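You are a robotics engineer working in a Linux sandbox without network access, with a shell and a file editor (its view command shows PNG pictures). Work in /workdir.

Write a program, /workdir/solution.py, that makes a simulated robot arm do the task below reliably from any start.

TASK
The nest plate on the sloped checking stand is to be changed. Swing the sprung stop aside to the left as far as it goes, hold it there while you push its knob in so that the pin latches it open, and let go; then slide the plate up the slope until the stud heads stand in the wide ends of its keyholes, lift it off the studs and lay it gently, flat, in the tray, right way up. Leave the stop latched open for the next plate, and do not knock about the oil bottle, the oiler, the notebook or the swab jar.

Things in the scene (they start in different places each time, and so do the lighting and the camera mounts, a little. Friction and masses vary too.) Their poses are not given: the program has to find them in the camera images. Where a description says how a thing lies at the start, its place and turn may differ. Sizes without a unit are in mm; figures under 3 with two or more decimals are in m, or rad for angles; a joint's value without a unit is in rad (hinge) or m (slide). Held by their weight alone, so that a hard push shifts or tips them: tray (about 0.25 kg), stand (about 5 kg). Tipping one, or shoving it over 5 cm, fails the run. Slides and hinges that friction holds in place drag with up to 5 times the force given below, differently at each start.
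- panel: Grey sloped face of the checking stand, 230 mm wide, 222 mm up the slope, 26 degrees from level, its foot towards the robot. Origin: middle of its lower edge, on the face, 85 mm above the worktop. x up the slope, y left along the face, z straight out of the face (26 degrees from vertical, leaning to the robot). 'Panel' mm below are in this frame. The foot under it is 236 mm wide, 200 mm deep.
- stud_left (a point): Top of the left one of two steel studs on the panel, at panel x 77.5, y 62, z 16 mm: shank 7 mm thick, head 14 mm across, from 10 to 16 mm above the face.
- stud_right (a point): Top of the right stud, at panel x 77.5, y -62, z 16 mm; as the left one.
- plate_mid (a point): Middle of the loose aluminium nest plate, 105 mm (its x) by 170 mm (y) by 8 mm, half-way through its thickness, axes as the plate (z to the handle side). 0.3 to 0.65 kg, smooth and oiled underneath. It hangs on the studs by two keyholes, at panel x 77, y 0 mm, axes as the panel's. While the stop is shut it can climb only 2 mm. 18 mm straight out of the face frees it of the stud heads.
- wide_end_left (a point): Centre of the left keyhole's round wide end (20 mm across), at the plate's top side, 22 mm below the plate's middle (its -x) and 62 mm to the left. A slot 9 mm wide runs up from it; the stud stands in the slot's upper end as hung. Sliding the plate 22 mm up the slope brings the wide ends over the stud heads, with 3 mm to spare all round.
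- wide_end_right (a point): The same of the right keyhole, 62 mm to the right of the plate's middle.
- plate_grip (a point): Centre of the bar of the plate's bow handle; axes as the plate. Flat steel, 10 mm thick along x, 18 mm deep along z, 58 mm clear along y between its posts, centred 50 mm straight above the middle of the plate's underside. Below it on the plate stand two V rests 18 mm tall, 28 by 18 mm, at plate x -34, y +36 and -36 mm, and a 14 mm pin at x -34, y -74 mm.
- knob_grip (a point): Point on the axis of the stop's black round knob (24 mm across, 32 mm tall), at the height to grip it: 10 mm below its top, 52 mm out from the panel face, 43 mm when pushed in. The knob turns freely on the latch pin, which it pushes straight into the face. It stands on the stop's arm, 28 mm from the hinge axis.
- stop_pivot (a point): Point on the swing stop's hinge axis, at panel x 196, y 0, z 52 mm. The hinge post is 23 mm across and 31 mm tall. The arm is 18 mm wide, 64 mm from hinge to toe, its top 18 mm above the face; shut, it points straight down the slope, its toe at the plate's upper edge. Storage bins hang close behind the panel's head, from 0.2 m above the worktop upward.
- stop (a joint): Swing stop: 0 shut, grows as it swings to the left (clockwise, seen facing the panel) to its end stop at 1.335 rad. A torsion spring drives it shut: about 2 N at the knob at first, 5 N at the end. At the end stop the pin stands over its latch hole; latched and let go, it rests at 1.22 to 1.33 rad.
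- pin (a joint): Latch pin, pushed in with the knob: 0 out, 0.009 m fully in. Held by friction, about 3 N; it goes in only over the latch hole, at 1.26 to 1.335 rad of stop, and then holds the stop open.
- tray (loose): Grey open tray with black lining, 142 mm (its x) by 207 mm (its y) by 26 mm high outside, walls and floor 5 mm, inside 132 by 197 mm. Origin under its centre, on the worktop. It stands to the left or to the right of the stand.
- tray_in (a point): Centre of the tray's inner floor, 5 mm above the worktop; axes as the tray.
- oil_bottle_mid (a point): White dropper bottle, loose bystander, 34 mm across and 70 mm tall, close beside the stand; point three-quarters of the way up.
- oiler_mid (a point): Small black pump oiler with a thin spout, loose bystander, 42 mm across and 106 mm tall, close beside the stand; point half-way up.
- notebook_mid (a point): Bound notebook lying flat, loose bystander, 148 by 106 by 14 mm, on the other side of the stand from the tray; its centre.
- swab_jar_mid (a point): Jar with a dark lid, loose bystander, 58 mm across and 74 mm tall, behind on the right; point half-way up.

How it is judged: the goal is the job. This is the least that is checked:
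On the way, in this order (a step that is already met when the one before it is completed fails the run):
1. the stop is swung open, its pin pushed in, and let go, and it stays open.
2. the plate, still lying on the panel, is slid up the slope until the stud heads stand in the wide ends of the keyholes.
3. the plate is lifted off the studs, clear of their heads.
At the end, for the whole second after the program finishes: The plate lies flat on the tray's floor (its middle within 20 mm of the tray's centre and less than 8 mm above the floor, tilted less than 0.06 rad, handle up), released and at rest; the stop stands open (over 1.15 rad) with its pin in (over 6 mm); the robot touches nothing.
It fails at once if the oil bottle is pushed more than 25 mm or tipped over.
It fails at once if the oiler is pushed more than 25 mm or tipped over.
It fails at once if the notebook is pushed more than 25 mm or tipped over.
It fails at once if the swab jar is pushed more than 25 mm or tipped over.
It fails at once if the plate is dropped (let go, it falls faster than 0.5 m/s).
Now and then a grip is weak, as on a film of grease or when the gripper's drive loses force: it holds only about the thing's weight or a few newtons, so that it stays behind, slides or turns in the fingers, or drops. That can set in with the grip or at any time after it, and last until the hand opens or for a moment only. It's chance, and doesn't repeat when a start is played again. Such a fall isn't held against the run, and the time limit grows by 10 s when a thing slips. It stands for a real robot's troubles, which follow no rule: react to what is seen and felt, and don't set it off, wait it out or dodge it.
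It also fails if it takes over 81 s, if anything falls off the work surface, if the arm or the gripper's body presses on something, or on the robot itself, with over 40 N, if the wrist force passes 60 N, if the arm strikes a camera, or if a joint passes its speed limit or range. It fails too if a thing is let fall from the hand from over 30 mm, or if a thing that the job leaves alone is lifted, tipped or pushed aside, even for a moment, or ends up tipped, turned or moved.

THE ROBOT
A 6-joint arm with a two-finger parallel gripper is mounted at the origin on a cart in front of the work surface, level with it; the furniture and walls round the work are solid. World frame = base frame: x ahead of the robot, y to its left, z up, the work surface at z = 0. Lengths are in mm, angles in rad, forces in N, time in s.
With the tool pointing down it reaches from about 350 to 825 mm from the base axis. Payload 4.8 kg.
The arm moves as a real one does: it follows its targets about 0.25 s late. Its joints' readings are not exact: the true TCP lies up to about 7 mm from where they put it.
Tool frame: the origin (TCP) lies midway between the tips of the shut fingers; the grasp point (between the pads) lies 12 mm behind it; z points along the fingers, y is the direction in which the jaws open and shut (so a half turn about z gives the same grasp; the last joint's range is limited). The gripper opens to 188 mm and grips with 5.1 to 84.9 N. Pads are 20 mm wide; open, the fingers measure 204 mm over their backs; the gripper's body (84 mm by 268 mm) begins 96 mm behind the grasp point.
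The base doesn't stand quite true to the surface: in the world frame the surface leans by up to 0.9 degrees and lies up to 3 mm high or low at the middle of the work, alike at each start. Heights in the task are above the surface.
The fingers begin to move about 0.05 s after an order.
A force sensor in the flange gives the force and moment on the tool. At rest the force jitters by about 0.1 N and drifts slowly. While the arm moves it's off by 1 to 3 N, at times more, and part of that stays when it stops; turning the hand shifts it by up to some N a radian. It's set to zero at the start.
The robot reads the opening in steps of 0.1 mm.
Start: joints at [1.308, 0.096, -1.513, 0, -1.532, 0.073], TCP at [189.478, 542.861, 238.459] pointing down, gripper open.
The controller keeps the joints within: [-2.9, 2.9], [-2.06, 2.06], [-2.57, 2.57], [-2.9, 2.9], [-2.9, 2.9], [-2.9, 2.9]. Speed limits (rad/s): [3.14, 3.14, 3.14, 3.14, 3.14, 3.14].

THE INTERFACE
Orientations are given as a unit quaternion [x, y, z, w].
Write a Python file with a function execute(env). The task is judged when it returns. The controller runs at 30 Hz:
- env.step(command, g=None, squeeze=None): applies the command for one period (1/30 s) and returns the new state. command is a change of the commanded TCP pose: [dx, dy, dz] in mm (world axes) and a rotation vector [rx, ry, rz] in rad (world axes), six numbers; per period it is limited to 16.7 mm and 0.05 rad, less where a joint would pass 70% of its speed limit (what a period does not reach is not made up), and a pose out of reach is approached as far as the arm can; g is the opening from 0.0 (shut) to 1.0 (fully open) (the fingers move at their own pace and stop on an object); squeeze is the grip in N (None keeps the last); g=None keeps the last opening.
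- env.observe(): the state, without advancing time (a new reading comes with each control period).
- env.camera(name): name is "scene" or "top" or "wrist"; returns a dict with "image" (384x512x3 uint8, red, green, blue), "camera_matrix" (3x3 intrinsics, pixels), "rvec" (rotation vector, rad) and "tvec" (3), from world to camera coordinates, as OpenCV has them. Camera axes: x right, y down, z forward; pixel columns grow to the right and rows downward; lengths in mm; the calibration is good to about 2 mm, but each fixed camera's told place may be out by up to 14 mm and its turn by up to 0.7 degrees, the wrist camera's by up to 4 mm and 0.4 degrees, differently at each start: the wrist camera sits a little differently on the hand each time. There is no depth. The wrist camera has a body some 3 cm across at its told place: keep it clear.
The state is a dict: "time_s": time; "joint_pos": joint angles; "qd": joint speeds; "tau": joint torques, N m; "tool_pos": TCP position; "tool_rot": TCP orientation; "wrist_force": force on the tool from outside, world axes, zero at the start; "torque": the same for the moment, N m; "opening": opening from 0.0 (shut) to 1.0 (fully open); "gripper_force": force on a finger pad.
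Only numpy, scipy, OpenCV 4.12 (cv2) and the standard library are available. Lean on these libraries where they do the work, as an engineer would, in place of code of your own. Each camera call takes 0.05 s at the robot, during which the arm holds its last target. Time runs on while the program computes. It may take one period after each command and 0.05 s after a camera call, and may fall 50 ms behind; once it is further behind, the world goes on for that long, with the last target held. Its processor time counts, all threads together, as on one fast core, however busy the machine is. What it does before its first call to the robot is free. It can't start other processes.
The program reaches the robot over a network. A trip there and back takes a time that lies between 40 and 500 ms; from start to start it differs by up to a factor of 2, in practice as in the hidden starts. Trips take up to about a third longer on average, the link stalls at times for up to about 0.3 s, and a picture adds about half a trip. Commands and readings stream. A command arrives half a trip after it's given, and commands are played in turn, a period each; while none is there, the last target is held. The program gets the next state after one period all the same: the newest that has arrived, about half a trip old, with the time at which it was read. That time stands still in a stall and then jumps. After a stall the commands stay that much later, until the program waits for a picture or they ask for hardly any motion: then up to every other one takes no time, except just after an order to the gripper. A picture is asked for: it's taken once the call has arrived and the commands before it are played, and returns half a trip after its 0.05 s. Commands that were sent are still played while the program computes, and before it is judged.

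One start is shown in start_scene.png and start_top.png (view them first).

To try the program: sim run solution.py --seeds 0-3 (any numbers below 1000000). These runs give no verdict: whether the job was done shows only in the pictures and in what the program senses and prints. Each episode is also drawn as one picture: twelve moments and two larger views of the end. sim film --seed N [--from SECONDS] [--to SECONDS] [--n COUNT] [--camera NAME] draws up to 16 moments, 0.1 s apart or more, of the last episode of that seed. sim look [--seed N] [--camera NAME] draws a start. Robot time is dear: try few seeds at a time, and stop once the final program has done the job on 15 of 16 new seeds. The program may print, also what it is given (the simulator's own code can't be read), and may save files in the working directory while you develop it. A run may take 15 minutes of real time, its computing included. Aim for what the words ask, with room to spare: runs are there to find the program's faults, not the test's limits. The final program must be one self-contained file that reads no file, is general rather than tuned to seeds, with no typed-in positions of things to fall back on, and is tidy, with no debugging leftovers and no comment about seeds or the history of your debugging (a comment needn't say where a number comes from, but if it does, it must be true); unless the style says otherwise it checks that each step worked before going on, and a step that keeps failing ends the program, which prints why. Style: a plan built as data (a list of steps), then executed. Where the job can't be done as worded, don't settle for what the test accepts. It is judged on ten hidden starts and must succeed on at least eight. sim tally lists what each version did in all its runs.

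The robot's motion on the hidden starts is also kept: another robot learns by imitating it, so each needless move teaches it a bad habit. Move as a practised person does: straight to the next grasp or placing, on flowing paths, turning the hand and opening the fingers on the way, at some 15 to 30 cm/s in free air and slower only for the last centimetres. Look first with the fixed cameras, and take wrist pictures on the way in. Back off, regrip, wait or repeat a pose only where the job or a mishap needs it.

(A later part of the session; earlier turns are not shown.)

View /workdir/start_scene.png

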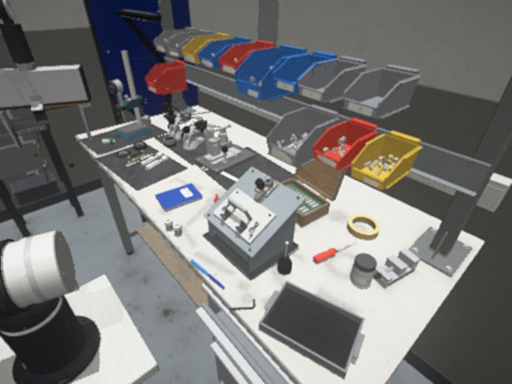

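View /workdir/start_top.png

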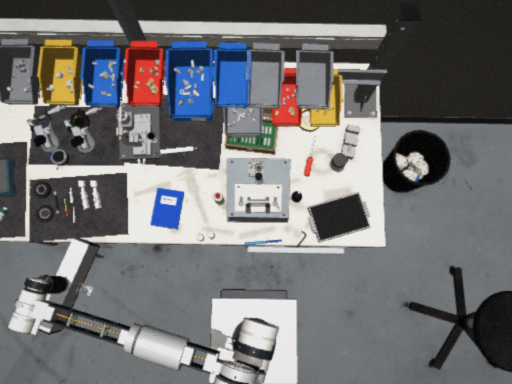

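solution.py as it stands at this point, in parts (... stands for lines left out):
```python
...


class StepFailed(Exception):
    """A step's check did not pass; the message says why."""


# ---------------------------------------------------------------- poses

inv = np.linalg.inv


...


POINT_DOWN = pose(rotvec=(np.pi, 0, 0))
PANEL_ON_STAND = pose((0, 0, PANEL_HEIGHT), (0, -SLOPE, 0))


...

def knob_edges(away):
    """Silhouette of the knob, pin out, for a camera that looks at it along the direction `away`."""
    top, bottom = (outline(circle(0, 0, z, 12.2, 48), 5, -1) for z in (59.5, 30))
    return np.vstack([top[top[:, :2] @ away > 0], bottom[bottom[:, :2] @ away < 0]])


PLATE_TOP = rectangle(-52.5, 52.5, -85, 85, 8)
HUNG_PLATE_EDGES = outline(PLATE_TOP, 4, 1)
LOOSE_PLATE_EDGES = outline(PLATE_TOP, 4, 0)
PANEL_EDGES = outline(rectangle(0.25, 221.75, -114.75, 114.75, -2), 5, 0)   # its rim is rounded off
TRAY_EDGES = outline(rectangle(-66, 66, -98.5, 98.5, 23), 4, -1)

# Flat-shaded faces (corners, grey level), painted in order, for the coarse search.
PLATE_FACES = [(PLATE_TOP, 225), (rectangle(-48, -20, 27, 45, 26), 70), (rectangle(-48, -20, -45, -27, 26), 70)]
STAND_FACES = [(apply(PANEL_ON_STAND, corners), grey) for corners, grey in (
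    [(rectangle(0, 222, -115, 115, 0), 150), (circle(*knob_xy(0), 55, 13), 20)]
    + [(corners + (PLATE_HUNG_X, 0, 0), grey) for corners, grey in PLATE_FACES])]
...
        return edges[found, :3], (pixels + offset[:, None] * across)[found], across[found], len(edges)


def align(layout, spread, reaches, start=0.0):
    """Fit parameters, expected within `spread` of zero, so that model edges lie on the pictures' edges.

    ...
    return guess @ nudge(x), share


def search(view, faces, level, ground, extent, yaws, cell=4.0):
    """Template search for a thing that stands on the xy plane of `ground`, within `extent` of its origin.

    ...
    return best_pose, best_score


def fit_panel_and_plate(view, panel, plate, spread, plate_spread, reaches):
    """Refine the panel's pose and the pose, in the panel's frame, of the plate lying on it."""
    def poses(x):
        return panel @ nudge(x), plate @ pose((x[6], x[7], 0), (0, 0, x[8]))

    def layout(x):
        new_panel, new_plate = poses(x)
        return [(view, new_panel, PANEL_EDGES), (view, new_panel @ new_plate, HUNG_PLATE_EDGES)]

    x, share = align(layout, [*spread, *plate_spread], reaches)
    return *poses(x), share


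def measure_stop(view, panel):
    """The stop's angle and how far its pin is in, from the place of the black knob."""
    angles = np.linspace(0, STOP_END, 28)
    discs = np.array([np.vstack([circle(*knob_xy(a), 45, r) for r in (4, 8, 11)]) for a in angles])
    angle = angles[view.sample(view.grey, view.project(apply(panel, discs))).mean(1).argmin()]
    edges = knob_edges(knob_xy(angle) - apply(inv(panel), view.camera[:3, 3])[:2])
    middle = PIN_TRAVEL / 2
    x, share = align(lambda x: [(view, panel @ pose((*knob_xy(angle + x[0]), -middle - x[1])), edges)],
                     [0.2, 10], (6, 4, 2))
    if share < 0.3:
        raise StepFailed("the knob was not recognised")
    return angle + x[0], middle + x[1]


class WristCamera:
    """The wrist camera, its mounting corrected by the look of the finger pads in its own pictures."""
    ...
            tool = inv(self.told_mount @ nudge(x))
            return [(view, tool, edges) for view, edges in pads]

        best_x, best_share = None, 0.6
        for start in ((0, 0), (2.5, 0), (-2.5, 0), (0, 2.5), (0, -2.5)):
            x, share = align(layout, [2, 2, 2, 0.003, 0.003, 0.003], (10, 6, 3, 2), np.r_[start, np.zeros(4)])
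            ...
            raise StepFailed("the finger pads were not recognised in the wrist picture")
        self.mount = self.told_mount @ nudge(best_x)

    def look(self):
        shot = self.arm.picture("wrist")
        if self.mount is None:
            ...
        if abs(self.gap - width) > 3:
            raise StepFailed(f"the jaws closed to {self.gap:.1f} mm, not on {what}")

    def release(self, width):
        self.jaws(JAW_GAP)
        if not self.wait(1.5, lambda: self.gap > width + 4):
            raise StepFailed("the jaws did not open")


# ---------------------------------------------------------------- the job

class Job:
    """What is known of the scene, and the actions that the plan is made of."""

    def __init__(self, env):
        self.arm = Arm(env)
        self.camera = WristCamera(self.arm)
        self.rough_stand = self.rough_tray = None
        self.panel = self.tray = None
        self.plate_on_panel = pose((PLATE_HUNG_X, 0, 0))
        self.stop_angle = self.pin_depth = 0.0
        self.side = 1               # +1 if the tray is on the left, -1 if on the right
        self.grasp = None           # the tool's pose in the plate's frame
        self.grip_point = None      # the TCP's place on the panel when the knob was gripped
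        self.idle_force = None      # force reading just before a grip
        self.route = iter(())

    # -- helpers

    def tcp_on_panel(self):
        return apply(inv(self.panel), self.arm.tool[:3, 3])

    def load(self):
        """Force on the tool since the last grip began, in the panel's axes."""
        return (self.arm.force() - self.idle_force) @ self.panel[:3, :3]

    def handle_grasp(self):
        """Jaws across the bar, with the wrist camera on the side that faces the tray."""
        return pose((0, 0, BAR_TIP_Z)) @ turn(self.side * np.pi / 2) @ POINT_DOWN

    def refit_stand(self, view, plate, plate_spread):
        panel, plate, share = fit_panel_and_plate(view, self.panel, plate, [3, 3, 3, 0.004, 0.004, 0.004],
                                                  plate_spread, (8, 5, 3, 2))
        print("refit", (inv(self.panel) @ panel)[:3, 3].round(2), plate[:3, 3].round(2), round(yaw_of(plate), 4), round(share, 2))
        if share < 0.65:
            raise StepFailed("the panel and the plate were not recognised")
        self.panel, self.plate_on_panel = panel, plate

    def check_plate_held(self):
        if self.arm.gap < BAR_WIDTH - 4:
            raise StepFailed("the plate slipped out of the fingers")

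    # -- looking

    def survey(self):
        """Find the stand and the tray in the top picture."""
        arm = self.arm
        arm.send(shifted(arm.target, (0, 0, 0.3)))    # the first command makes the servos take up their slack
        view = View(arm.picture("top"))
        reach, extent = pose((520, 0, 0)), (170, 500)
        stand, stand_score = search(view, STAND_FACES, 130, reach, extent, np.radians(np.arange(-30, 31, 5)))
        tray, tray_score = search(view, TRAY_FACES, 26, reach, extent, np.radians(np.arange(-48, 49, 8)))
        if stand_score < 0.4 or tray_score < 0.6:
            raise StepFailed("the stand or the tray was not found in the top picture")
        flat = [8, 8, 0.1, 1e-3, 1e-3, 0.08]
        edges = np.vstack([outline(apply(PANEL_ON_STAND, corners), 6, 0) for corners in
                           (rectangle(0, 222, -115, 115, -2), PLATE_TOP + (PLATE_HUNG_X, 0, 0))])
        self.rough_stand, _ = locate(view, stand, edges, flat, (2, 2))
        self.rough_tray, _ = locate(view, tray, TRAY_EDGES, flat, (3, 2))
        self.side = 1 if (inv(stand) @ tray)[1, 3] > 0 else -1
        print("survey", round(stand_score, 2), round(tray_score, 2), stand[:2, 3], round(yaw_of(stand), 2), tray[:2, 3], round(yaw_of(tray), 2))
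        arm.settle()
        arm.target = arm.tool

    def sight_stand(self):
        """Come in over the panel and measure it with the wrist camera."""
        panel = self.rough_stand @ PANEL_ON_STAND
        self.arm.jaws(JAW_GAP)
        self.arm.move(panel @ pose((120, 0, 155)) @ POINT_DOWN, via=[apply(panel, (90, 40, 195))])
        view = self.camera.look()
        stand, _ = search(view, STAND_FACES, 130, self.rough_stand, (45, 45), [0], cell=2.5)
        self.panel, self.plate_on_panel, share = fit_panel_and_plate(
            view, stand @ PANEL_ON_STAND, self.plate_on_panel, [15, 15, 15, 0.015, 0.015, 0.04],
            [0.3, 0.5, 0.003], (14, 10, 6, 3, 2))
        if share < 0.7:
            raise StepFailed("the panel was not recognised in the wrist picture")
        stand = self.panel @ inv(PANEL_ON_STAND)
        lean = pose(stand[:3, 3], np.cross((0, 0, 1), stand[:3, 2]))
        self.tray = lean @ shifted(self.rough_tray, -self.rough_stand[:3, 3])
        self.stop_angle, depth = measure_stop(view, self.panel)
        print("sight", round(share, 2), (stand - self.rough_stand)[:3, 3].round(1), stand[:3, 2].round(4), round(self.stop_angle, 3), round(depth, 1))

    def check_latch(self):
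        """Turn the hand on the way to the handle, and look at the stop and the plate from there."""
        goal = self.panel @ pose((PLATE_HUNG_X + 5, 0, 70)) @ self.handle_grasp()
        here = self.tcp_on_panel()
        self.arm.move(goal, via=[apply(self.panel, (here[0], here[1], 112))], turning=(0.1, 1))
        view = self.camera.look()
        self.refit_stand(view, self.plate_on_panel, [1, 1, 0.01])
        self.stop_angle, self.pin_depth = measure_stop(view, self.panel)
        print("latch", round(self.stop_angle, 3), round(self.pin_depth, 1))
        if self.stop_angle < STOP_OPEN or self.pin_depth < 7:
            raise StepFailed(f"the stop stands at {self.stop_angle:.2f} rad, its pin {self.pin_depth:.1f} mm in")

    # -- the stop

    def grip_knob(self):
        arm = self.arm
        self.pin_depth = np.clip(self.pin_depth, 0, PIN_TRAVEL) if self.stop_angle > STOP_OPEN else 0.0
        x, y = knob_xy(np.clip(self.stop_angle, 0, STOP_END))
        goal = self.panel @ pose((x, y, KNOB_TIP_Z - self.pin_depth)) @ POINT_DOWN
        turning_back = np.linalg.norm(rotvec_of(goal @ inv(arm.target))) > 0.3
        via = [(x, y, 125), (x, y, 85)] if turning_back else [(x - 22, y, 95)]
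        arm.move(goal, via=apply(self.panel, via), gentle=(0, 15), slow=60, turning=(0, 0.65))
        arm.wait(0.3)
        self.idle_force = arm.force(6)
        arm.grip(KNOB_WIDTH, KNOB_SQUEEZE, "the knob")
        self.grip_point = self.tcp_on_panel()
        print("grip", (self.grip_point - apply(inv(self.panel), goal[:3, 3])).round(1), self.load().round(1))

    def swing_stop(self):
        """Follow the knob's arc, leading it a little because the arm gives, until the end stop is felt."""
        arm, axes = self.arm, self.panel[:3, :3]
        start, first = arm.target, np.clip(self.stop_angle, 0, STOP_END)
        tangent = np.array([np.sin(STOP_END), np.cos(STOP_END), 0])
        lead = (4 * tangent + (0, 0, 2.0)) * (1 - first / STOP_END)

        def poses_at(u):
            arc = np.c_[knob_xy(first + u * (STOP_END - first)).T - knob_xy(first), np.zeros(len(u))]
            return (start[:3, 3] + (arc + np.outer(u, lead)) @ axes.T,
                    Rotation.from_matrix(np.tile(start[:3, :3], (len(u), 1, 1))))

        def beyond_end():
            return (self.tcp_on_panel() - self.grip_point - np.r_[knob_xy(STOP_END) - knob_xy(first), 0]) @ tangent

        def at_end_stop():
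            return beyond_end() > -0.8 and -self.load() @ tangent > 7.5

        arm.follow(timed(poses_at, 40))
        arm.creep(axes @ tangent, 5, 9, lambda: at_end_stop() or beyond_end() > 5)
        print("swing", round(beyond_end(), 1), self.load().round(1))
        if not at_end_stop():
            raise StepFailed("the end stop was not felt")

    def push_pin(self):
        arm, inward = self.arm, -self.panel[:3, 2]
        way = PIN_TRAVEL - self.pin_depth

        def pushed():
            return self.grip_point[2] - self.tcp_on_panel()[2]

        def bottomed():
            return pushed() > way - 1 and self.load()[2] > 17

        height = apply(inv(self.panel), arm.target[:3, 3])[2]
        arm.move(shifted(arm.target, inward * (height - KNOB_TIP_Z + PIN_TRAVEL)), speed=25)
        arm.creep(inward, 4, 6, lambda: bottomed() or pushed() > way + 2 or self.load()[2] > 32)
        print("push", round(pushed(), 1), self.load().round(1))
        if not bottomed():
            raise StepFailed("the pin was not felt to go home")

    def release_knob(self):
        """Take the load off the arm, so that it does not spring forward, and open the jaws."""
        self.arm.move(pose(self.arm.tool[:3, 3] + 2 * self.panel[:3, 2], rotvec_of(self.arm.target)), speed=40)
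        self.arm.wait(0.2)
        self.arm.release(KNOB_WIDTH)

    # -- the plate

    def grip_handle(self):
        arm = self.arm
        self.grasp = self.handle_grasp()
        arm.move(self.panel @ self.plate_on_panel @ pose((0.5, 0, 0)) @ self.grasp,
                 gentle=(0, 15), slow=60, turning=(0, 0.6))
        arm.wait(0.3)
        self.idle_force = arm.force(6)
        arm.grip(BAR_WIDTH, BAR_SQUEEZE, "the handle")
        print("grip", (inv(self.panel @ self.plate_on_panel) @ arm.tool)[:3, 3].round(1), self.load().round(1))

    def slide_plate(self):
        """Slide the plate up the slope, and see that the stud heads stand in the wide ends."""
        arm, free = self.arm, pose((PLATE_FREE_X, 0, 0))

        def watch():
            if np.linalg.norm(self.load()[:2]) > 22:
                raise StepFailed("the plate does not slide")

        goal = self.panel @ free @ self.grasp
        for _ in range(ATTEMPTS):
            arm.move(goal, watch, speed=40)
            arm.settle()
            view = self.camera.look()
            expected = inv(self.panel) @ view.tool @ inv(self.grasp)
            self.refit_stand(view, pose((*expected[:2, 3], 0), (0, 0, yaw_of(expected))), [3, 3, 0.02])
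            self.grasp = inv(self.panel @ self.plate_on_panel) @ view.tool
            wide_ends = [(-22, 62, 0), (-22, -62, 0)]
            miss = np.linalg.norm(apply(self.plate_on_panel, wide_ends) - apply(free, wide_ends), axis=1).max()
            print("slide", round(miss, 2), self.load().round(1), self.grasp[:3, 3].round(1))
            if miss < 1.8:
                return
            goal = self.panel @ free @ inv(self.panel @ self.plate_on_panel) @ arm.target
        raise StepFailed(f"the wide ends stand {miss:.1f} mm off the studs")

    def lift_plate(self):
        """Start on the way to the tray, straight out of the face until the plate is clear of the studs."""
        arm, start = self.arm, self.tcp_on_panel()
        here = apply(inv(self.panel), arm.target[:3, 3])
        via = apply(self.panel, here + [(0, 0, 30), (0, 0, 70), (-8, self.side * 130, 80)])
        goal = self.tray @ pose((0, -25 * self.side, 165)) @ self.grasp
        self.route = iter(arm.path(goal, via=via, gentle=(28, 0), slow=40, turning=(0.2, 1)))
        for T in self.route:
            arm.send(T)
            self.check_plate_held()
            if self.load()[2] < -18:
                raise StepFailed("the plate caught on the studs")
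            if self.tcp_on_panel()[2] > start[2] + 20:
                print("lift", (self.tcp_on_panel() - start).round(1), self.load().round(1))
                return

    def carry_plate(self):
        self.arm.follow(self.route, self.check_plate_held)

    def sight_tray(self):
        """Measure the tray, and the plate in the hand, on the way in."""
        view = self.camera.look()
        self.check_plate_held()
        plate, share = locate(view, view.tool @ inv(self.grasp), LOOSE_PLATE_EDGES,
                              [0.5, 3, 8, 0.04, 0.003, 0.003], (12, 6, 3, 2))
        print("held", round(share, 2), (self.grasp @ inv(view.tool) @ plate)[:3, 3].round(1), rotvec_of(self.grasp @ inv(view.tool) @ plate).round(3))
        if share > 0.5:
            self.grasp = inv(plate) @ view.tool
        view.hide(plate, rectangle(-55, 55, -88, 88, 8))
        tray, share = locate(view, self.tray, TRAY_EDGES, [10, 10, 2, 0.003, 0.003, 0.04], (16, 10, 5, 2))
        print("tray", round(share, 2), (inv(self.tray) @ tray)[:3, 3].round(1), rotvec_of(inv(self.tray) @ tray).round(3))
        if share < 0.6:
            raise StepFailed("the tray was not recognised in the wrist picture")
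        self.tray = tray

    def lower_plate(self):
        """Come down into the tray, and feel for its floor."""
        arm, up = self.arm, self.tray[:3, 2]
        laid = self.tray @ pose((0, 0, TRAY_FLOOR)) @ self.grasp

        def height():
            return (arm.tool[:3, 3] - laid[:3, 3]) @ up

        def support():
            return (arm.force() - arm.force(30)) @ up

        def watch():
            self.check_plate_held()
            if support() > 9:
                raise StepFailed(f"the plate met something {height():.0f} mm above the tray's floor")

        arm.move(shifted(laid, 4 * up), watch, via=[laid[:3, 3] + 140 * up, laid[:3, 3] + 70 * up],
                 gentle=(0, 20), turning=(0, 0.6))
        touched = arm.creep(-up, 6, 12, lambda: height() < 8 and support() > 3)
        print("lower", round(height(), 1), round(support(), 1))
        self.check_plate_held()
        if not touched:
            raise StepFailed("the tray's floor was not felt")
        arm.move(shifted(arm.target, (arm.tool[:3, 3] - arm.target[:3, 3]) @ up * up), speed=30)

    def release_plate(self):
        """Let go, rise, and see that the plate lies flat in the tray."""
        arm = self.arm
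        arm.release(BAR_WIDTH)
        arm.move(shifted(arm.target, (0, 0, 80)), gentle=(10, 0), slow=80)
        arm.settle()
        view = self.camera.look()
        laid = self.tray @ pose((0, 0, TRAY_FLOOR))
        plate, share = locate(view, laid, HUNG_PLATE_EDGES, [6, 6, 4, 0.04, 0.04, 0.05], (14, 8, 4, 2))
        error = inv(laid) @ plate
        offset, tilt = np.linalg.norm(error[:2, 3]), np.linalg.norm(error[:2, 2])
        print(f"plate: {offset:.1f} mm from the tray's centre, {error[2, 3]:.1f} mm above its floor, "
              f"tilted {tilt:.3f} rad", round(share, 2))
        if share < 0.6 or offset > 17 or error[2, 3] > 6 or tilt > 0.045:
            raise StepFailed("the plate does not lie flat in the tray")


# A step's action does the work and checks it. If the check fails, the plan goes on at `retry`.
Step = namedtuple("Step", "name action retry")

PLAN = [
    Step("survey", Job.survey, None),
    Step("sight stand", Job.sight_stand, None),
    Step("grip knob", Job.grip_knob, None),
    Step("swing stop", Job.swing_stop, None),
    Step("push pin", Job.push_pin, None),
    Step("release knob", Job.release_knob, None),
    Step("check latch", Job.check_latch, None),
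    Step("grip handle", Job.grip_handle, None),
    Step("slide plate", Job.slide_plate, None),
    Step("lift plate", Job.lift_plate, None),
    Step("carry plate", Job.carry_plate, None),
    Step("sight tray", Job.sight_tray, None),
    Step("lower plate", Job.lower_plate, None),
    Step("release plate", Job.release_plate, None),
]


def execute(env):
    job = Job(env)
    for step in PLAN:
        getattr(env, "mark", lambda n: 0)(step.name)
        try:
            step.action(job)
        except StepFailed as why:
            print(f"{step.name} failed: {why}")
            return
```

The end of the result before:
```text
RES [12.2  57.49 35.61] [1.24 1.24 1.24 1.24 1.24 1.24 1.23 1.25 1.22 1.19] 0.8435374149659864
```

```bash
cd /workdir; python3 - <<'E'
s=open('solution.py').read()
def rep(a,b):
    global s
    assert s.count(a)==1,(s.count(a),a);s=s.replace(a,b)
def cut(a,b,new):
    global s
    i=s.index(a);j=s.index(b,i) if b else len(s);s=s[:i]+new+s[j:]
rep('''the message says why."""
''','''the message says why."""


class PlateAstray(StepFailed):
    """The plate is not where it should be, and has to be looked for."""
''')
rep("circle(0, 0, z, 12.2, 48), 5, -1) for z in (59.5, 30))","circle(0, 0, z, 12.2, 48), 5, -1) for z in (57.5, 35.5))")
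rep('''LOOSE_PLATE_EDGES = outline(PLATE_TOP, 4, 0)
''','''LOOSE_PLATE_EDGES = np.vstack([outline(PLATE_TOP, 4, 0)]
                              + [outline(circle(-22, y, 8, 10, 16), 5, 0) for y in (-62, 62)]    # wide ends
                              + [outline(circle(42, y, 10, 4.3, 10), 5, -1) for y in (-72, 72)])  # screws
''')
cut("def align(","def search(",'''def align(layout, spread, reaches, starts=((),)):
    """Fit parameters, expected within `spread` of zero, so that model edges lie on the pictures' edges.

    layout(x) lists (view, pose, edges); `reaches` are the shrinking search distances in pixels;
    `starts` are leading parameters to begin from, tried until one fits well.
    Returns x and the share of the edges in view that fit.
    """
    spread = np.array(spread, float)

    def misfit(x):
        return np.concatenate([((view.project(apply(T, points)) - pixels) * across).sum(1)
                               for (view, T, _), (points, pixels, across, _) in zip(layout(x), matches)])

    best_x, best_share = None, -1.0
    for start in starts:
        x = np.r_[start, np.zeros(len(spread) - len(start))]
        for reach in reaches:
            matches = [view.find_edges(T, edges, reach) for view, T, edges in layout(x)]
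            for scale in (reach, max(reach / 4, 0.5)):
                weights = 1 / np.hypot(1, misfit(x) / scale)
                x = x + spread * least_squares(lambda d: np.r_[weights * misfit(x + spread * d), x / spread + d],
                                               np.zeros(len(x)), method="lm", xtol=1e-2, ftol=1e-2).x
        share = np.sum(np.abs(misfit(x)) < 1) / max(sum(match[3] for match in matches), 20)
        if share > best_share:
            best_x, best_share = x, share
        if share > 0.87:
            break
    return best_x, best_share


def around(*distances):
    """Starts for align(): no shift, then shifts by these distances along x and y."""
    return [(0, 0)] + [shift for d in distances for shift in ((d, 0), (-d, 0), (0, d), (0, -d))]


def locate(view, guess, edges, spread, reaches, starts=((),)):
    """Refine the pose of a rigid thing; `spread` is in the thing's own axes."""
    x, share = align(lambda x: [(view, guess @ nudge(x), edges)], spread, reaches, starts)
    return guess @ nudge(x), share


''')
cut("def fit_panel_and_plate(","def measure_stop(",'''def fit_panel_and_plate(view, panel, plate, spread, plate_spread, reaches):
    """Refine the panel's pose and the pose, in the panel's frame, of the plate lying on it."""
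    def poses(x):
        return panel @ nudge(x), plate @ pose(x[6:9], (0, 0, x[9]))

    def layout(x):
        new_panel, new_plate = poses(x)
        return [(view, new_panel, PANEL_EDGES), (view, new_panel @ new_plate, PLATE_EDGES)]

    x, share = align(layout, [*spread, *plate_spread], reaches, around(spread[0] / 2))
    if share < 0.65:
        raise StepFailed("the panel and the plate were not recognised in the wrist picture")
    print("fit", x[:3].round(1), poses(x)[1][:3, 3].round(1), round(share, 2))
    return poses(x)


def find_loose_plate(view, grounds):
    """Look for the plate, handle up, on or leaning over the given (ground, extent)s. Returns pose and share."""
    leans = [()] + [(0, 0, 20, *lean) for lean in ((0.25, 0), (-0.25, 0), (0, 0.35), (0, -0.35))]
    found = []
    for ground, extent in grounds:
        guess, _ = search(view, LOOSE_PLATE_FACES, 12, ground, extent, np.radians(np.arange(0, 360, 10)))
        found.append(locate(view, guess, LOOSE_PLATE_EDGES, [15, 15, 30, 0.3, 0.3, 0.2], (12, 10, 7, 4, 2), leans))
    return max(found, key=lambda result: result[1])


''')
s=s.replace("HUNG_PLATE_EDGES","PLATE_EDGES")
rep('''STAND_FACES = [(apply''','''LOOSE_PLATE_FACES = ([(rectangle(-62, 62, -95, 95, 0), 170)] + PLATE_FACES
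                     + [(circle(42, y, 10, 5), 70) for y in (-72, 72)]
                     + [(circle(-22, y, 8, 10), 140) for y in (-62, 62)] + [(rectangle(-5, 5, -39, 39, 57), 170)])
STAND_FACES = [(apply''')
cut("        best_x, best_share = None, 0.6","    def look(self)",'''        x, share = align(layout, [2, 2, 2, 0.003, 0.003, 0.003], (10, 6, 3, 2), around(2.5))
        if share < 0.6:
            raise StepFailed("the finger pads were not recognised in the wrist picture")
        self.mount = self.told_mount @ nudge(x)

''')
rep('''    def release(self, width):
        self.jaws(JAW_GAP)
        if not self.wait(1.5, lambda: self.gap > width + 4):''','''    def release(self, width, gap=JAW_GAP):
        self.jaws(gap)
        if not self.wait(1.5, lambda: self.gap > width + 5):''')
cut("class Job:",None,'''class Job:
    """What is known of the scene, and the actions that the plan is made of."""

    def __init__(self, env):
        self.arm = Arm(env)
        self.camera = WristCamera(self.arm)
        self.rough_stand = self.rough_tray = None
        self.panel = self.tray = self.plate = None
        self.hung = True            # the studs stand in the plate's keyholes
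        self.stop_angle = self.pin_depth = 0.0
        self.side = 1               # +1 if the tray is on the left, -1 if on the right
        self.grasp = None           # the tool's pose in the plate's frame
        self.grip_point = None      # the TCP's place on the panel when the knob was gripped
        self.idle_force = None      # the force reading just before the last grip
        self.lift_start = None      # the target from which the plate was lifted
        self.route = iter(())       # what is left of the way to the tray

    # -- helpers

    def on_panel(self, T):
        return apply(inv(self.panel), T[:3, 3])

    def load(self):
        """Force on the tool since the last grip began, in the panel's axes."""
        return (self.arm.force() - self.idle_force) @ self.panel[:3, :3]

    def choose_grasp(self):
        """Jaws across the bar, with the wrist camera on the side that leads on the way to the tray."""
        heading = self.side * self.tray[:3, 1] + (0.5, 0, 0)
        quarter = np.copysign(np.pi / 2, self.plate[:3, 1] @ heading)
        self.grasp = pose((0, 0, BAR_TIP_Z)) @ turn(quarter) @ POINT_DOWN

    def berth(self):
        """The plate's pose on the tray's floor."""
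        return self.tray @ pose((0, 0, TRAY_FLOOR)) @ turn(0 if self.grasp[1, 0] * self.side > 0 else np.pi)

    def over_tray(self):
        """The tool's pose, clear of the bystanders, from which the tray's far end shows beyond the plate."""
        return self.berth() @ self.grasp @ pose((-25, 0, -160))

    def refit_stand(self, view, plate, plate_spread):
        """Measure the panel again, and the plate expected at the pose `plate`."""
        plate = inv(self.panel) @ plate
        self.panel, plate = fit_panel_and_plate(view, self.panel, pose((*plate[:2, 3], 0), (0, 0, yaw_of(plate))),
                                                [4, 4, 4, 0.003, 0.003, 0.006], plate_spread, (8, 5, 3, 2))
        self.plate = self.panel @ plate

    def check_plate_held(self):
        if self.arm.gap < BAR_WIDTH - 4:
            raise PlateAstray("the plate slipped out of the fingers")

    def plate_in_tray(self):
        error = inv(self.tray @ pose((0, 0, TRAY_FLOOR))) @ self.plate
        offset, height, tilt = np.linalg.norm(error[:2, 3]), error[2, 3], np.linalg.norm(error[:2, 2])
        print(f"plate: {offset:.1f} mm from the tray's centre, {height:.1f} mm over its floor, tilted {tilt:.3f} rad")
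        return offset < 17 and height < 6 and tilt < 0.045

    # -- looking

    def survey(self):
        """Find the stand and the tray in the top picture."""
        arm = self.arm
        arm.send(shifted(arm.target, (0, 0, 0.3)))    # the first command makes the servos take up their slack
        view = View(arm.picture("top"))
        reach, extent = pose((520, 0, 0)), (170, 500)
        stand, stand_score = search(view, STAND_FACES, 130, reach, extent, np.radians(np.arange(-30, 31, 5)))
        tray, tray_score = search(view, TRAY_FACES, 26, reach, extent, np.radians(np.arange(-48, 49, 8)))
        arm.settle()
        arm.target = arm.tool
        if stand_score < 0.4 or tray_score < 0.6:
            raise StepFailed("the stand or the tray was not found in the top picture")
        flat = [8, 8, 0.1, 1e-3, 1e-3, 0.08]
        self.rough_stand, _ = locate(view, stand, STAND_EDGES, flat, (2, 2))
        self.rough_tray, _ = locate(view, tray, TRAY_EDGES, flat, (3, 2))
        self.side = 1 if (inv(stand) @ tray)[1, 3] > 0 else -1
        print("survey", round(stand_score, 2), round(tray_score, 2), stand[:2, 3], round(yaw_of(stand), 2), tray[:2, 3], round(yaw_of(tray), 2))

    def approach_stand(self):
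        panel = self.rough_stand @ PANEL_ON_STAND
        self.arm.jaws(JAW_GAP)
        self.arm.move(panel @ pose((120, 0, 155)) @ POINT_DOWN, via=[apply(panel, (90, 40, 195))])

    def sight_stand(self):
        """Measure the panel with the wrist camera, and carry the correction over to the tray."""
        view = self.camera.look()
        stand, _ = search(view, STAND_FACES, 130, self.rough_stand, (45, 45), [0], cell=2.5)
        self.panel, plate = fit_panel_and_plate(view, stand @ PANEL_ON_STAND, pose((PLATE_HUNG_X, 0, 0)),
                                                [15, 15, 15, 0.015, 0.015, 0.04], [0.3, 0.5, 0.05, 0.003],
                                                (14, 10, 6, 3, 2))
        self.plate = self.panel @ plate
        stand = self.panel @ inv(PANEL_ON_STAND)
        lean = pose(stand[:3, 3], np.cross((0, 0, 1), stand[:3, 2]))
        self.tray = lean @ shifted(self.rough_tray, -self.rough_stand[:3, 3])
        self.stop_angle, _ = measure_stop(view, self.panel)

    # -- the stop

    def grip_knob(self):
        arm = self.arm
        self.stop_angle = np.clip(self.stop_angle, 0, STOP_END)
        self.pin_depth = np.clip(self.pin_depth, 0, PIN_TRAVEL) if self.stop_angle > STOP_OPEN else 0.0
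        x, y = knob_xy(self.stop_angle)
        goal = self.panel @ pose((x, y, KNOB_TIP_Z - self.pin_depth)) @ POINT_DOWN
        turning_back = np.linalg.norm(rotvec_of(goal @ inv(arm.target))) > 0.3
        via = [(x - 22, y, 125), (x - 10, y, 85)] if turning_back else [(x - 22, y, 95)]
        arm.move(goal, via=apply(self.panel, via), gentle=(0, 15), slow=60, turning=(0, 0.65))
        arm.wait(0.3)
        self.idle_force = arm.force(6)
        arm.grip(KNOB_WIDTH, KNOB_SQUEEZE, "the knob")
        self.grip_point = self.on_panel(arm.tool)

    def swing_stop(self):
        """Follow the knob's arc, leading it a little because the arm gives, until the end stop is felt."""
        arm, axes = self.arm, self.panel[:3, :3]
        start, first = arm.target, self.stop_angle
        lead = (3.5 * END_TANGENT + (0, 0, 1.5)) * (1 - first / STOP_END)

        def poses_at(u):
            arc = np.c_[knob_xy(first + u * (STOP_END - first)).T - knob_xy(first), np.zeros(len(u))]
            return (start[:3, 3] + (arc + np.outer(np.sqrt(u), lead)) @ axes.T,
                    Rotation.from_matrix(np.tile(start[:3, :3], (len(u), 1, 1))))

        def beyond_end():
            whole_way = np.r_[knob_xy(STOP_END) - knob_xy(first), 0]
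            return (self.on_panel(arm.tool) - self.grip_point - whole_way) @ END_TANGENT

        def at_end_stop():
            return beyond_end() > -0.3 and -self.load() @ END_TANGENT > 7

        arm.follow(timed(poses_at, 40))
        arm.creep(axes @ END_TANGENT, 4, 8, lambda: at_end_stop() or beyond_end() > 5)
        print("swing", round(beyond_end(), 1), self.load().round(1))
        if not at_end_stop():
            raise StepFailed("the end stop was not felt")

    def push_pin(self):
        """Push the knob home. Pushing flexes the arm towards the end stop, so the lead is eased meanwhile."""
        arm, axes = self.arm, self.panel[:3, :3]
        way = PIN_TRAVEL - self.pin_depth

        def pushed():
            return self.grip_point[2] - self.on_panel(arm.tool)[2]

        def home():
            return pushed() > way - 1 and self.load()[2] > 8

        drop = self.on_panel(arm.target)[2] - (KNOB_TIP_Z - PIN_TRAVEL + 1)
        arm.move(shifted(arm.target, axes @ ((0, 0, -drop) - 2 * END_TANGENT)), speed=25)
        arm.creep(-axes[:, 2], 3.5, 7, lambda: home() or pushed() > way + 2 or self.load()[2] > 28)
        print("push", round(pushed(), 1), self.load().round(1))
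        if not home():
            raise StepFailed("the pin was not felt to go home")

    def release_knob(self):
        """Take the load off the arm, so that it does not spring forward, and open the jaws."""
        arm = self.arm
        arm.move(pose(arm.tool[:3, 3] + 0.5 * self.panel[:3, 2], rotvec_of(arm.target)), speed=30)
        arm.wait(0.2)
        arm.release(KNOB_WIDTH)

    def approach_handle(self):
        """Rise off the knob, and turn the hand on the way to the handle."""
        self.choose_grasp()
        x, y, _ = self.on_panel(self.arm.target)
        self.arm.move(self.plate @ pose((5, 0, 70)) @ self.grasp, via=[apply(self.panel, (x, y, 112))], turning=(0.1, 1))

    def sight_stop(self):
        view = self.camera.look()
        self.refit_stand(view, self.plate, [1, 1, 0.05, 0.01])
        self.stop_angle, self.pin_depth = measure_stop(view, self.panel)

    def check_latch(self):
        print(f"stop: {self.stop_angle:.2f} rad open, pin {self.pin_depth:.1f} mm in")
        if self.stop_angle < STOP_OPEN or self.pin_depth < 7:
            raise StepFailed("the stop is not latched")

    # -- the plate

    def grip_handle(self):
        arm = self.arm
        arm.move(self.plate @ pose((0.5, 0, 0)) @ self.grasp, gentle=(0, 15), slow=60, turning=(0, 0.6))
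        arm.wait(0.3)
        self.idle_force = arm.force(6)
        arm.grip(BAR_WIDTH, BAR_SQUEEZE, "the handle")

    def slide_plate(self):
        """Slide the plate up the slope, and see that the stud heads stand in the wide ends."""
        if not self.hung:
            return
        arm, free = self.arm, pose((PLATE_FREE_X, 0, 0))
        wide_ends = [(-22, 62, 0), (-22, -62, 0)]

        def watch():
            if np.linalg.norm(self.load()[:2]) > 22:
                raise PlateAstray("the plate does not slide")

        goal = self.panel @ free @ self.grasp
        for _ in range(ATTEMPTS):
            # The elbow sticks as it reverses, which would press the plate down: the target arches to offset that.
            long_way = np.linalg.norm(goal[:3, 3] - arm.target[:3, 3]) > 10
            arch = [arm.target[:3, 3] + self.panel[:3, :3] @ (5, 0, 4)] if long_way else []
            arm.move(goal, watch, via=arch, speed=40)
            arm.settle()
            view = self.camera.look()
            self.refit_stand(view, view.tool @ inv(self.grasp), [3, 3, 1, 0.02])
            self.grasp = inv(self.plate) @ view.tool
            miss = np.linalg.norm((apply(inv(self.panel) @ self.plate, wide_ends) - apply(free, wide_ends))[:, :2], axis=1)
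            print("slide", miss.round(2), self.load().round(1), self.grasp[:3, 3].round(1))
            if miss.max() < 1.8:
                return
            goal = self.panel @ free @ inv(self.plate) @ arm.target
        raise PlateAstray(f"the wide ends stand {miss.max():.1f} mm off the studs")

    def check_grip(self):
        if self.arm.state["gripper_force"] < 0.7 * BAR_SQUEEZE:
            raise StepFailed(f"the grip has sagged to {self.arm.state['gripper_force']:.0f} N")

    def lift_plate(self):
        """Start on the way to the tray, straight out at first, until the plate is clear of the studs."""
        arm = self.arm
        self.lift_start, start = arm.target, arm.target[:3, 3]
        x, y, z = self.on_panel(self.plate)
        if 0 < x < 222 and abs(y) < 115 and z > -10:
            way = np.array([(0, 0, 30), (0, 0, 70), (-8, self.side * 130, 80)]) @ self.panel[:3, :3].T
        else:
            way = np.array([(0, 0, 60), (0, 0, 200)])
        out = way[0] / np.linalg.norm(way[0])
        self.route = iter(arm.path(self.over_tray(), via=start + way, gentle=(28, 0), slow=40, turning=(0.2, 1)))
        for T in self.route:
            arm.send(T)
            self.check_plate_held()
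            if (arm.force() - self.idle_force) @ out < -18:
                raise StepFailed("the plate caught as it was lifted")
            if (arm.tool[:3, 3] - start) @ out > 20:
                return

    def carry_plate(self):
        self.arm.follow(self.route, self.check_plate_held)

    def sight_tray(self):
        """Measure the tray, and the plate in the hand, on the way in."""
        view = self.camera.look()
        self.check_plate_held()
        plate, share = locate(view, view.tool @ inv(self.grasp), LOOSE_PLATE_EDGES, [0.5, 5, 10, 0.06, 0.003, 0.003],
                              (12, 6, 3, 2), [(), (0, 0, -12), (0, 0, -24), (0, 7, 0, 0.15), (0, -7, 0, -0.15)])
        print("held", round(share, 2), (self.grasp @ inv(view.tool) @ plate)[:3, 3].round(1), rotvec_of(self.grasp @ inv(view.tool) @ plate).round(3))
        if share < 0.5:
            raise StepFailed("the plate was not recognised in the hand")
        self.grasp = inv(plate) @ view.tool
        view.hide(plate, rectangle(-55, 55, -88, 88, 8))
        tray, share = locate(view, self.tray, TRAY_EDGES, [10, 10, 2, 0.003, 0.003, 0.04], (12, 8, 4, 2), around(8, 20))
        print("tray", round(share, 2), (inv(self.tray) @ tray)[:3, 3].round(1), rotvec_of(inv(self.tray) @ tray).round(3))
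        if share < 0.6:
            raise StepFailed("the tray was not recognised in the wrist picture")
        self.tray = tray

    def lower_plate(self):
        """Come down into the tray, and feel for its floor."""
        arm, up = self.arm, self.tray[:3, 2]
        laid = self.berth() @ self.grasp

        def height():
            return (arm.tool[:3, 3] - laid[:3, 3]) @ up

        def support():
            return (arm.force() - arm.force(30)) @ up

        def watch():
            self.check_plate_held()
            if support() > 9:
                raise StepFailed(f"the plate met something {height():.0f} mm above the tray's floor")

        def landed():
            watch()
            return height() < 8 and support() > 2.5

        arm.move(shifted(laid, 3 * up), watch, via=[laid[:3, 3] + 140 * up, laid[:3, 3] + 70 * up],
                 gentle=(0, 20), turning=(0, 0.6))
        if not arm.creep(-up, 6, 11, landed):
            raise StepFailed("the tray's floor was not felt")
        print("lower", round(height(), 1), round(support(), 1))
        arm.move(shifted(arm.target, (arm.tool[:3, 3] - arm.target[:3, 3]) @ up * up), speed=30)

    def release_plate(self):
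        """Let go, rise, and see that the plate lies flat in the tray."""
        arm = self.arm
        arm.release(BAR_WIDTH)
        arm.move(shifted(arm.target, (0, 0, 80)), gentle=(10, 0), slow=80)
        self.plate, share = locate(self.camera.look(), self.berth(), PLATE_EDGES,
                                   [6, 6, 4, 0.04, 0.04, 0.05], (14, 8, 4, 2), around(8))
        if share < 0.6 or not self.plate_in_tray():
            raise PlateAstray("the plate does not lie flat in the tray")

    # -- recoveries; one may return the name of a step to go on with in place of the usual one

    def steady(self):
        self.arm.settle()

    def back_off_knob(self):
        """Let go, rise and see where the stop has come to rest."""
        self.release_knob()
        x, y, _ = self.on_panel(self.arm.target)
        self.arm.move(self.panel @ pose((135, 0, 135)) @ POINT_DOWN, via=[apply(self.panel, (x, y, 100))])
        self.sight_stop()
        return "approach handle" if self.stop_angle > STOP_OPEN else None

    def renew_grip(self):
        """Open just enough to let go while the plate still rests on its support, and grip again."""
        self.arm.release(BAR_WIDTH, BAR_WIDTH + 10)
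        self.arm.grip(BAR_WIDTH, BAR_SQUEEZE, "the handle")

    def set_back(self):
        self.arm.move(self.lift_start, speed=120, gentle=(0, 15))
        self.arm.settle()

    def rise_over_tray(self):
        self.arm.move(self.over_tray(), via=[self.arm.target[:3, 3] * (1, 1, 0) + (0, 0, 190)], turning=(0.4, 1))
        self.arm.settle()

    def find_plate(self):
        """Open the hand, look for the plate from above, and come down over its handle."""
        arm = self.arm
        last = arm.tool[:3, 3]
        if arm.gap > BAR_WIDTH - 4:
            arm.move(pose(last, rotvec_of(arm.target)), speed=60)
        arm.release(BAR_WIDTH)
        worktop = self.panel @ inv(PANEL_ON_STAND)
        level = turn(yaw_of(self.tray) + self.side * np.pi / 2) @ POINT_DOWN
        for x, y, _ in (last, apply(worktop, (-20, 0, 0)), self.tray[:3, 3]):
            arm.move(pose((x, y, 270)) @ level, via=[arm.target[:3, 3] - 90 * arm.target[:3, 2]], turning=(0.3, 1))
            arm.settle()
            under = worktop @ pose((*apply(inv(worktop), (x, y, 0))[:2] + (0, self.side * 30), 0))
            plate, share = find_loose_plate(self.camera.look(), [(under, (190, 130)), (self.panel @ pose((80, 0, 0)), (80, 80))])
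            print("loose", round(share, 2), plate[:3, 3].round(), rotvec_of(plate).round(2))
            if share > 0.55 and plate[2, 2] > 0.7:
                break
        else:
            raise StepFailed("the plate was not found lying handle up")
        self.plate = plate
        if self.plate_in_tray():
            return "end"
        self.choose_grasp()
        above = self.plate @ pose((0, 0, 80)) @ self.grasp
        arm.move(above, via=[above[:3, 3] - 70 * above[:3, 2]], turning=(0, 0.8))
        view = self.camera.look()
        self.plate, share = locate(view, self.plate, LOOSE_PLATE_EDGES, [6, 6, 10, 0.1, 0.1, 0.05], (14, 8, 4, 2), around(6))
        print("loose", round(share, 2), self.plate[:3, 3].round(), rotvec_of(self.plate).round(2))
        if share < 0.5:
            raise StepFailed("the plate was not recognised from close by")
        lying = inv(self.panel) @ self.plate
        self.hung = (PLATE_HUNG_X - 5 < lying[0, 3] < PLATE_FREE_X + 10 and abs(lying[1, 3]) < 8 and lying[2, 3] < 6
                     and np.linalg.norm(rotvec_of(lying)) < 0.15)
        if self.hung:
            self.refit_stand(view, self.plate, [3, 3, 0.05, 0.02])
        return None


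# ---------------------------------------------------------------- the plan

# A step's action does the work and checks it. If the check fails, `recover` is run and the plan
# goes on at the step named `resume`. A plate that has gone astray is fetched, whatever the step.
Step = namedtuple("Step", "name action recover resume", defaults=(None, None))

PLAN = [
    Step("survey", Job.survey, Job.steady, "survey"),
    Step("approach stand", Job.approach_stand),
    Step("sight stand", Job.sight_stand, Job.steady, "sight stand"),
    Step("grip knob", Job.grip_knob, Job.back_off_knob, "grip knob"),
    Step("swing stop", Job.swing_stop, Job.back_off_knob, "grip knob"),
    Step("push pin", Job.push_pin, Job.back_off_knob, "grip knob"),
    Step("release knob", Job.release_knob),
    Step("approach handle", Job.approach_handle),
    Step("sight stop", Job.sight_stop, Job.steady, "sight stop"),
    Step("check latch", Job.check_latch, None, "grip knob"),
    Step("grip handle", Job.grip_handle, Job.find_plate, "grip handle"),
    Step("slide plate", Job.slide_plate, Job.find_plate, "grip handle"),
    Step("check grip", Job.check_grip, Job.renew_grip, "slide plate"),
    Step("lift plate", Job.lift_plate, Job.set_back, "slide plate"),
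    Step("carry plate", Job.carry_plate),
    Step("sight tray", Job.sight_tray, Job.rise_over_tray, "sight tray"),
    Step("lower plate", Job.lower_plate, Job.rise_over_tray, "sight tray"),
    Step("release plate", Job.release_plate),
]
FETCH_PLATE = (Job.find_plate, "grip handle")


def execute(env):
    job, failures = Job(env), Counter()
    names = [step.name for step in PLAN] + ["end"]
    index = 0
    while index < len(PLAN):
        step = PLAN[index]
        getattr(env, "mark", lambda n: 0)(step.name)
        try:
            step.action(job)
            index += 1
        except StepFailed as why:
            print(f"{step.name}: {why}")
            failures[step.name] += 1
            recover, resume = FETCH_PLATE if isinstance(why, PlateAstray) else (step.recover, step.resume)
            if resume is None or failures[step.name] >= ATTEMPTS:
                print(f"Giving up: '{step.name}' failed {failures[step.name]} time(s).")
                return
            try:
                index = names.index((recover and recover(job)) or resume)
            except StepFailed as why_not:
                print(f"Giving up: {why_not}.")
                return
    print("Done: the stop is latched open and the plate lies in the tray.")
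''')
rep("PANEL_ON_STAND = pose(","END_TANGENT = np.array([np.sin(STOP_END), np.cos(STOP_END), 0])    # the knob's way at the end stop\nPANEL_ON_STAND = pose(")
rep("TRAY_EDGES = ","STAND_EDGES = np.vstack([outline(apply(PANEL_ON_STAND, corners), 6, 0)\n                         for corners in (rectangle(0, 222, -115, 115, -2), PLATE_TOP + (PLATE_HUNG_X, 0, 0))])\nTRAY_EDGES = ")
open('solution.py','w').write(s)
E
mv d/r_* old/; cat solution.py wrap.py > dev.py; sim run dev.py --seeds 4-7
```

```text
seed 4: ran (24.74 s, 0.17 s of it while the program computed)
  peaks (forces smoothed over 0.04 s; joint_speed as a share of its limit): {'wrist_N': 20.6, 'joint_speed': 0.4}
  printed:
    survey 0.7 0.91 [452. 104.] 0.09 [ 524. -392.] 0.28
    fit [-0.8  0.2  2.4] [77.2 -0.1 -0. ] 0.96
    swing 0.9 [-7.3 -0.7  3.1]
    push 8.7 [-11.2  -2.8   8.1]
    fit [ 0.3 -0.7 -0.2] [77.3  0.2  0. ] 0.96
    stop: 1.23 rad open, pin 9.4 mm in
    fit [-0.5 -0.8  0.2] [100.3   0.8   0. ] 0.96
    slide [0.74 0.9 ] [-5.3 -0.4 19.1] [ 0.2  0.5 28.3]
    held 0.94 [ 0.2 -0.1 -4.1] [ 0.007 -0.     0.001]
    tray 0.88 [10.5 -1.1  0.7] [-0.    -0.     0.023]
    lower -2.6 2.5
    plate: 1.8 mm from the tray's centre, -1.8 mm over its floor, tilted 0.006 rad
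    Done: the stop is latched open and the plate lies in the tray.
    d/r_1799214668003.pkl
seed 5: ran (47.88 s, 1.66 s of it while the program computed)
  peaks (forces smoothed over 0.04 s; joint_speed as a share of its limit): {'wrist_N': 43.48, 'joint_speed': 0.42}
  printed:
    survey 0.8 0.93 [428.  16.] 0.17 [472. 352.] -0.14
    fit [-1.2  0.2  3.3] [77.2 -0.2 -0. ] 0.98
    swing -0.2 [-6.3 -4.3  3.3]
    push 9.2 [-9.9 -3.3  8.9]
    fit [ 0.9 -0.6 -0.7] [77.3  0.1  0. ] 0.89
    stop: 1.21 rad open, pin 8.2 mm in
    fit [-0.3  0.1  0.5] [98.  -2.9  0. ] 0.93
    slide [3.43 3.63] [-7.7  1.6 22.5] [-0.  -0.9 28.3]
    fit [ 0.  -0.2  0.1] [99.6 -2.8 -0. ] 0.94
    slide [2.71 2.79] [-7.9 -0.5 22.5] [ 0.  -1.  28.3]
    fit [-0.   0.1 -0.1] [101.   -1.4   0. ] 0.92
    slide [1.74 1.56] [-5.7 -3.2 17. ] [ 0.  -1.  28.3]
    lift plate: the plate caught as it was lifted
    fit [-1.5  1.1  0.9] [105.8   3.4   1.3] 0.91
    slide [6.8  6.65] [-17.    1.4 -15.6] [ 1.1 -1.2 28.7]
    fit [ 0.6  0.  -0.1] [105.9  -0.4   1.7] 0.93
    slide [5.94 5.94] [-12.6   5.3 -17.3] [-0.1 -1.3 29. ]
    fit [ 0.1  0.  -0.1] [95.3 -7.1 -0. ] 0.95
    slide [7.58 8.87] [-0.3  2.4  7.6] [ 0.2 -1.3 28.2]
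    slide plate: the wide ends stand 8.9 mm off the studs
    loose 0.48 [414.  83.  32.] [ 0.34 -0.44 -2.93]
    loose 0.93 [516.  33. 127.] [ 0.05 -0.43  0.19]
    plate: 331.3 mm from the tray's centre, 120.5 mm over its floor, tilted 0.431 rad
    loose 0.93 [516.  32. 128.] [ 0.06 -0.45  0.19]
    fit [ 0.7  1.  -0.4] [93.7 -7.   0. ] 0.98
    fit [-0.7 -1.   0.3] [98.7 -6.5 -0. ] 0.94
    slide [6.53 6.58] [-7.3 -0.8 19.3] [-0.1 -0.2 28.5]
    fit [0.  0.1 0. ] [ 1.006e+02 -1.100e+00  1.000e-01] 0.92
    slide [1.31 1.27] [-2.9 -3.6 14.7] [-0.1 -0.3 28.5]
    lift plate: the plate caught as it was lifted
    fit [-1.1 -0.8  0.8] [105.8   2.7   1.6] 0.89
    slide [6.59 6.32] [-13.7   0.8 -17.8] [ 0.3 -0.7 29. ]
    fit [-0.  1. -0.] [99.6 -6.   0. ] 0.88
    slide [5.66 5.83] [-0.4  0.4  0.3] [ 0.1 -0.7 28.4]
    fit [-0.   0.1  0. ] [98.3 -5.8 -0. ] 0.93
    slide [5.54 6.06] [-0.5 -1.1  7. ] [ 0.  -0.6 28.4]
    slide plate: the wide ends stand 6.1 mm off the studs
    loose 0.49 [408.  88.  14.] [ 0.31 -0.27 -3.02]
    loose 0.93 [515.  36. 127.] [ 0.06 -0.43  0.21]
    plate: 328.3 mm from the tray's centre, 120.5 mm over its floor, tilted 0.429 rad
    loose 0.92 [515.  35. 128.] [ 0.06 -0.44  0.21]
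    fit [ 0.9 -0.6 -0.4] [93.5 -4.7  0. ] 0.98
    fit [-0.7  0.4  0.3] [98.7 -6.2 -0.1] 0.92
    slide [6.25 6.29] [-7.8 -0.5 20.5] [-0.1 -0.2 28.4]
    fit [-0.1  0.1 -0. ] [100.7  -2.   -0. ] 0.92
    slide [2.11 2.16] [-3.7 -4.4 15.5] [-0.1 -0.2 28.5]
    fit [ 0. -0. -0.] [101.1  -0.2   0. ] 0.91
    slide [1.14 1.1 ] [-3.6 -4.3 16.1] [-0.1 -0.2 28.5]
    lift plate: the plate caught as it was lifted
    Giving up: 'lift plate' failed 3 time(s).
    d/r_1799214715571.pkl
seed 6: ran (25.61 s, 0.17 s of it while the program computed)
  peaks (forces smoothed over 0.04 s; joint_speed as a share of its limit): {'wrist_N': 24.47, 'joint_speed': 0.4}
  printed:
    survey 0.75 0.92 [436. -28.] -0.26 [548. 280.] -0.28
    fit [1.8 0.5 1.5] [77.2 -0.1 -0. ] 0.99
    swing -0.1 [-6.6 -2.6  5.9]
    push 8.1 [-9.8 -6.2  9. ]
    fit [-0.3 -0.6 -0.5] [77.4 -0.4 -0. ] 0.97
    stop: 1.21 rad open, pin 7.6 mm in
    fit [-0.1 -0.7  0.4] [97.  -0.6  0. ] 0.92
    slide [3.05 3.1 ] [-8.1  0.6 23.3] [ 0.1  0.3 28.3]
    fit [-0.   0.1  0.1] [99.9 -0.4 -0. ] 0.94
    slide [0.44 0.43] [-7.8 -0.9 22.5] [ 0.1  0.3 28.2]
    held 0.97 [-0.1 -0.  -0.9] [0.004 0.    0.   ]
    tray 1.0 [ 0.5 -2.2  2.7] [0.    0.    0.001]
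    lower -3.7 2.6
    plate: 1.1 mm from the tray's centre, -2.6 mm over its floor, tilted 0.009 rad
    Done: the stop is latched open and the plate lies in the tray.
    d/r_1799214671101.pkl
seed 7: ran (25.44 s, 0.45 s of it while the program computed)
  peaks (forces smoothed over 0.04 s; joint_speed as a share of its limit): {'wrist_N': 21.43, 'joint_speed': 0.39}
  printed:
    survey 0.76 0.94 [492.  48.] -0.26 [508. 360.] -0.28
    fit [-1.2 -0.9  1.8] [77.3 -0.1 -0. ] 0.96
    swing 0.4 [-6.8 -2.4  0.8]
    push 10.1 [-7.6 -3.4  8.2]
    fit [ 3.5  1.  -1.6] [77.5 -0.3  0. ] 0.95
    stop: 1.21 rad open, pin 8.0 mm in
    fit [ 0.1 -0.4  0. ] [99.9 -0.7 -0. ] 0.93
    slide [0.76 0.71] [-5.2 -0.  19.6] [ 0.3  0.2 28.3]
    held 0.93 [ 0.2 -0.  -0.9] [ 0.004 -0.    -0.   ]
    tray 1.0 [0.9 1.8 3.5] [ 0.001  0.    -0.001]
    lower -3.5 3.2
    plate: 0.8 mm from the tray's centre, -2.2 mm over its floor, tilted 0.005 rad
    Done: the stop is latched open and the plate lies in the tray.
    d/r_1799214667948.pkl
seed 4 drawn, picture: /workdir/pics/film_17_4.png
seed 5 drawn, picture: /workdir/pics/film_17_5.png
seed 6 drawn, picture: /workdir/pics/film_17_6.png
seed 7 drawn, picture: /workdir/pics/film_17_7.png
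4 run
```

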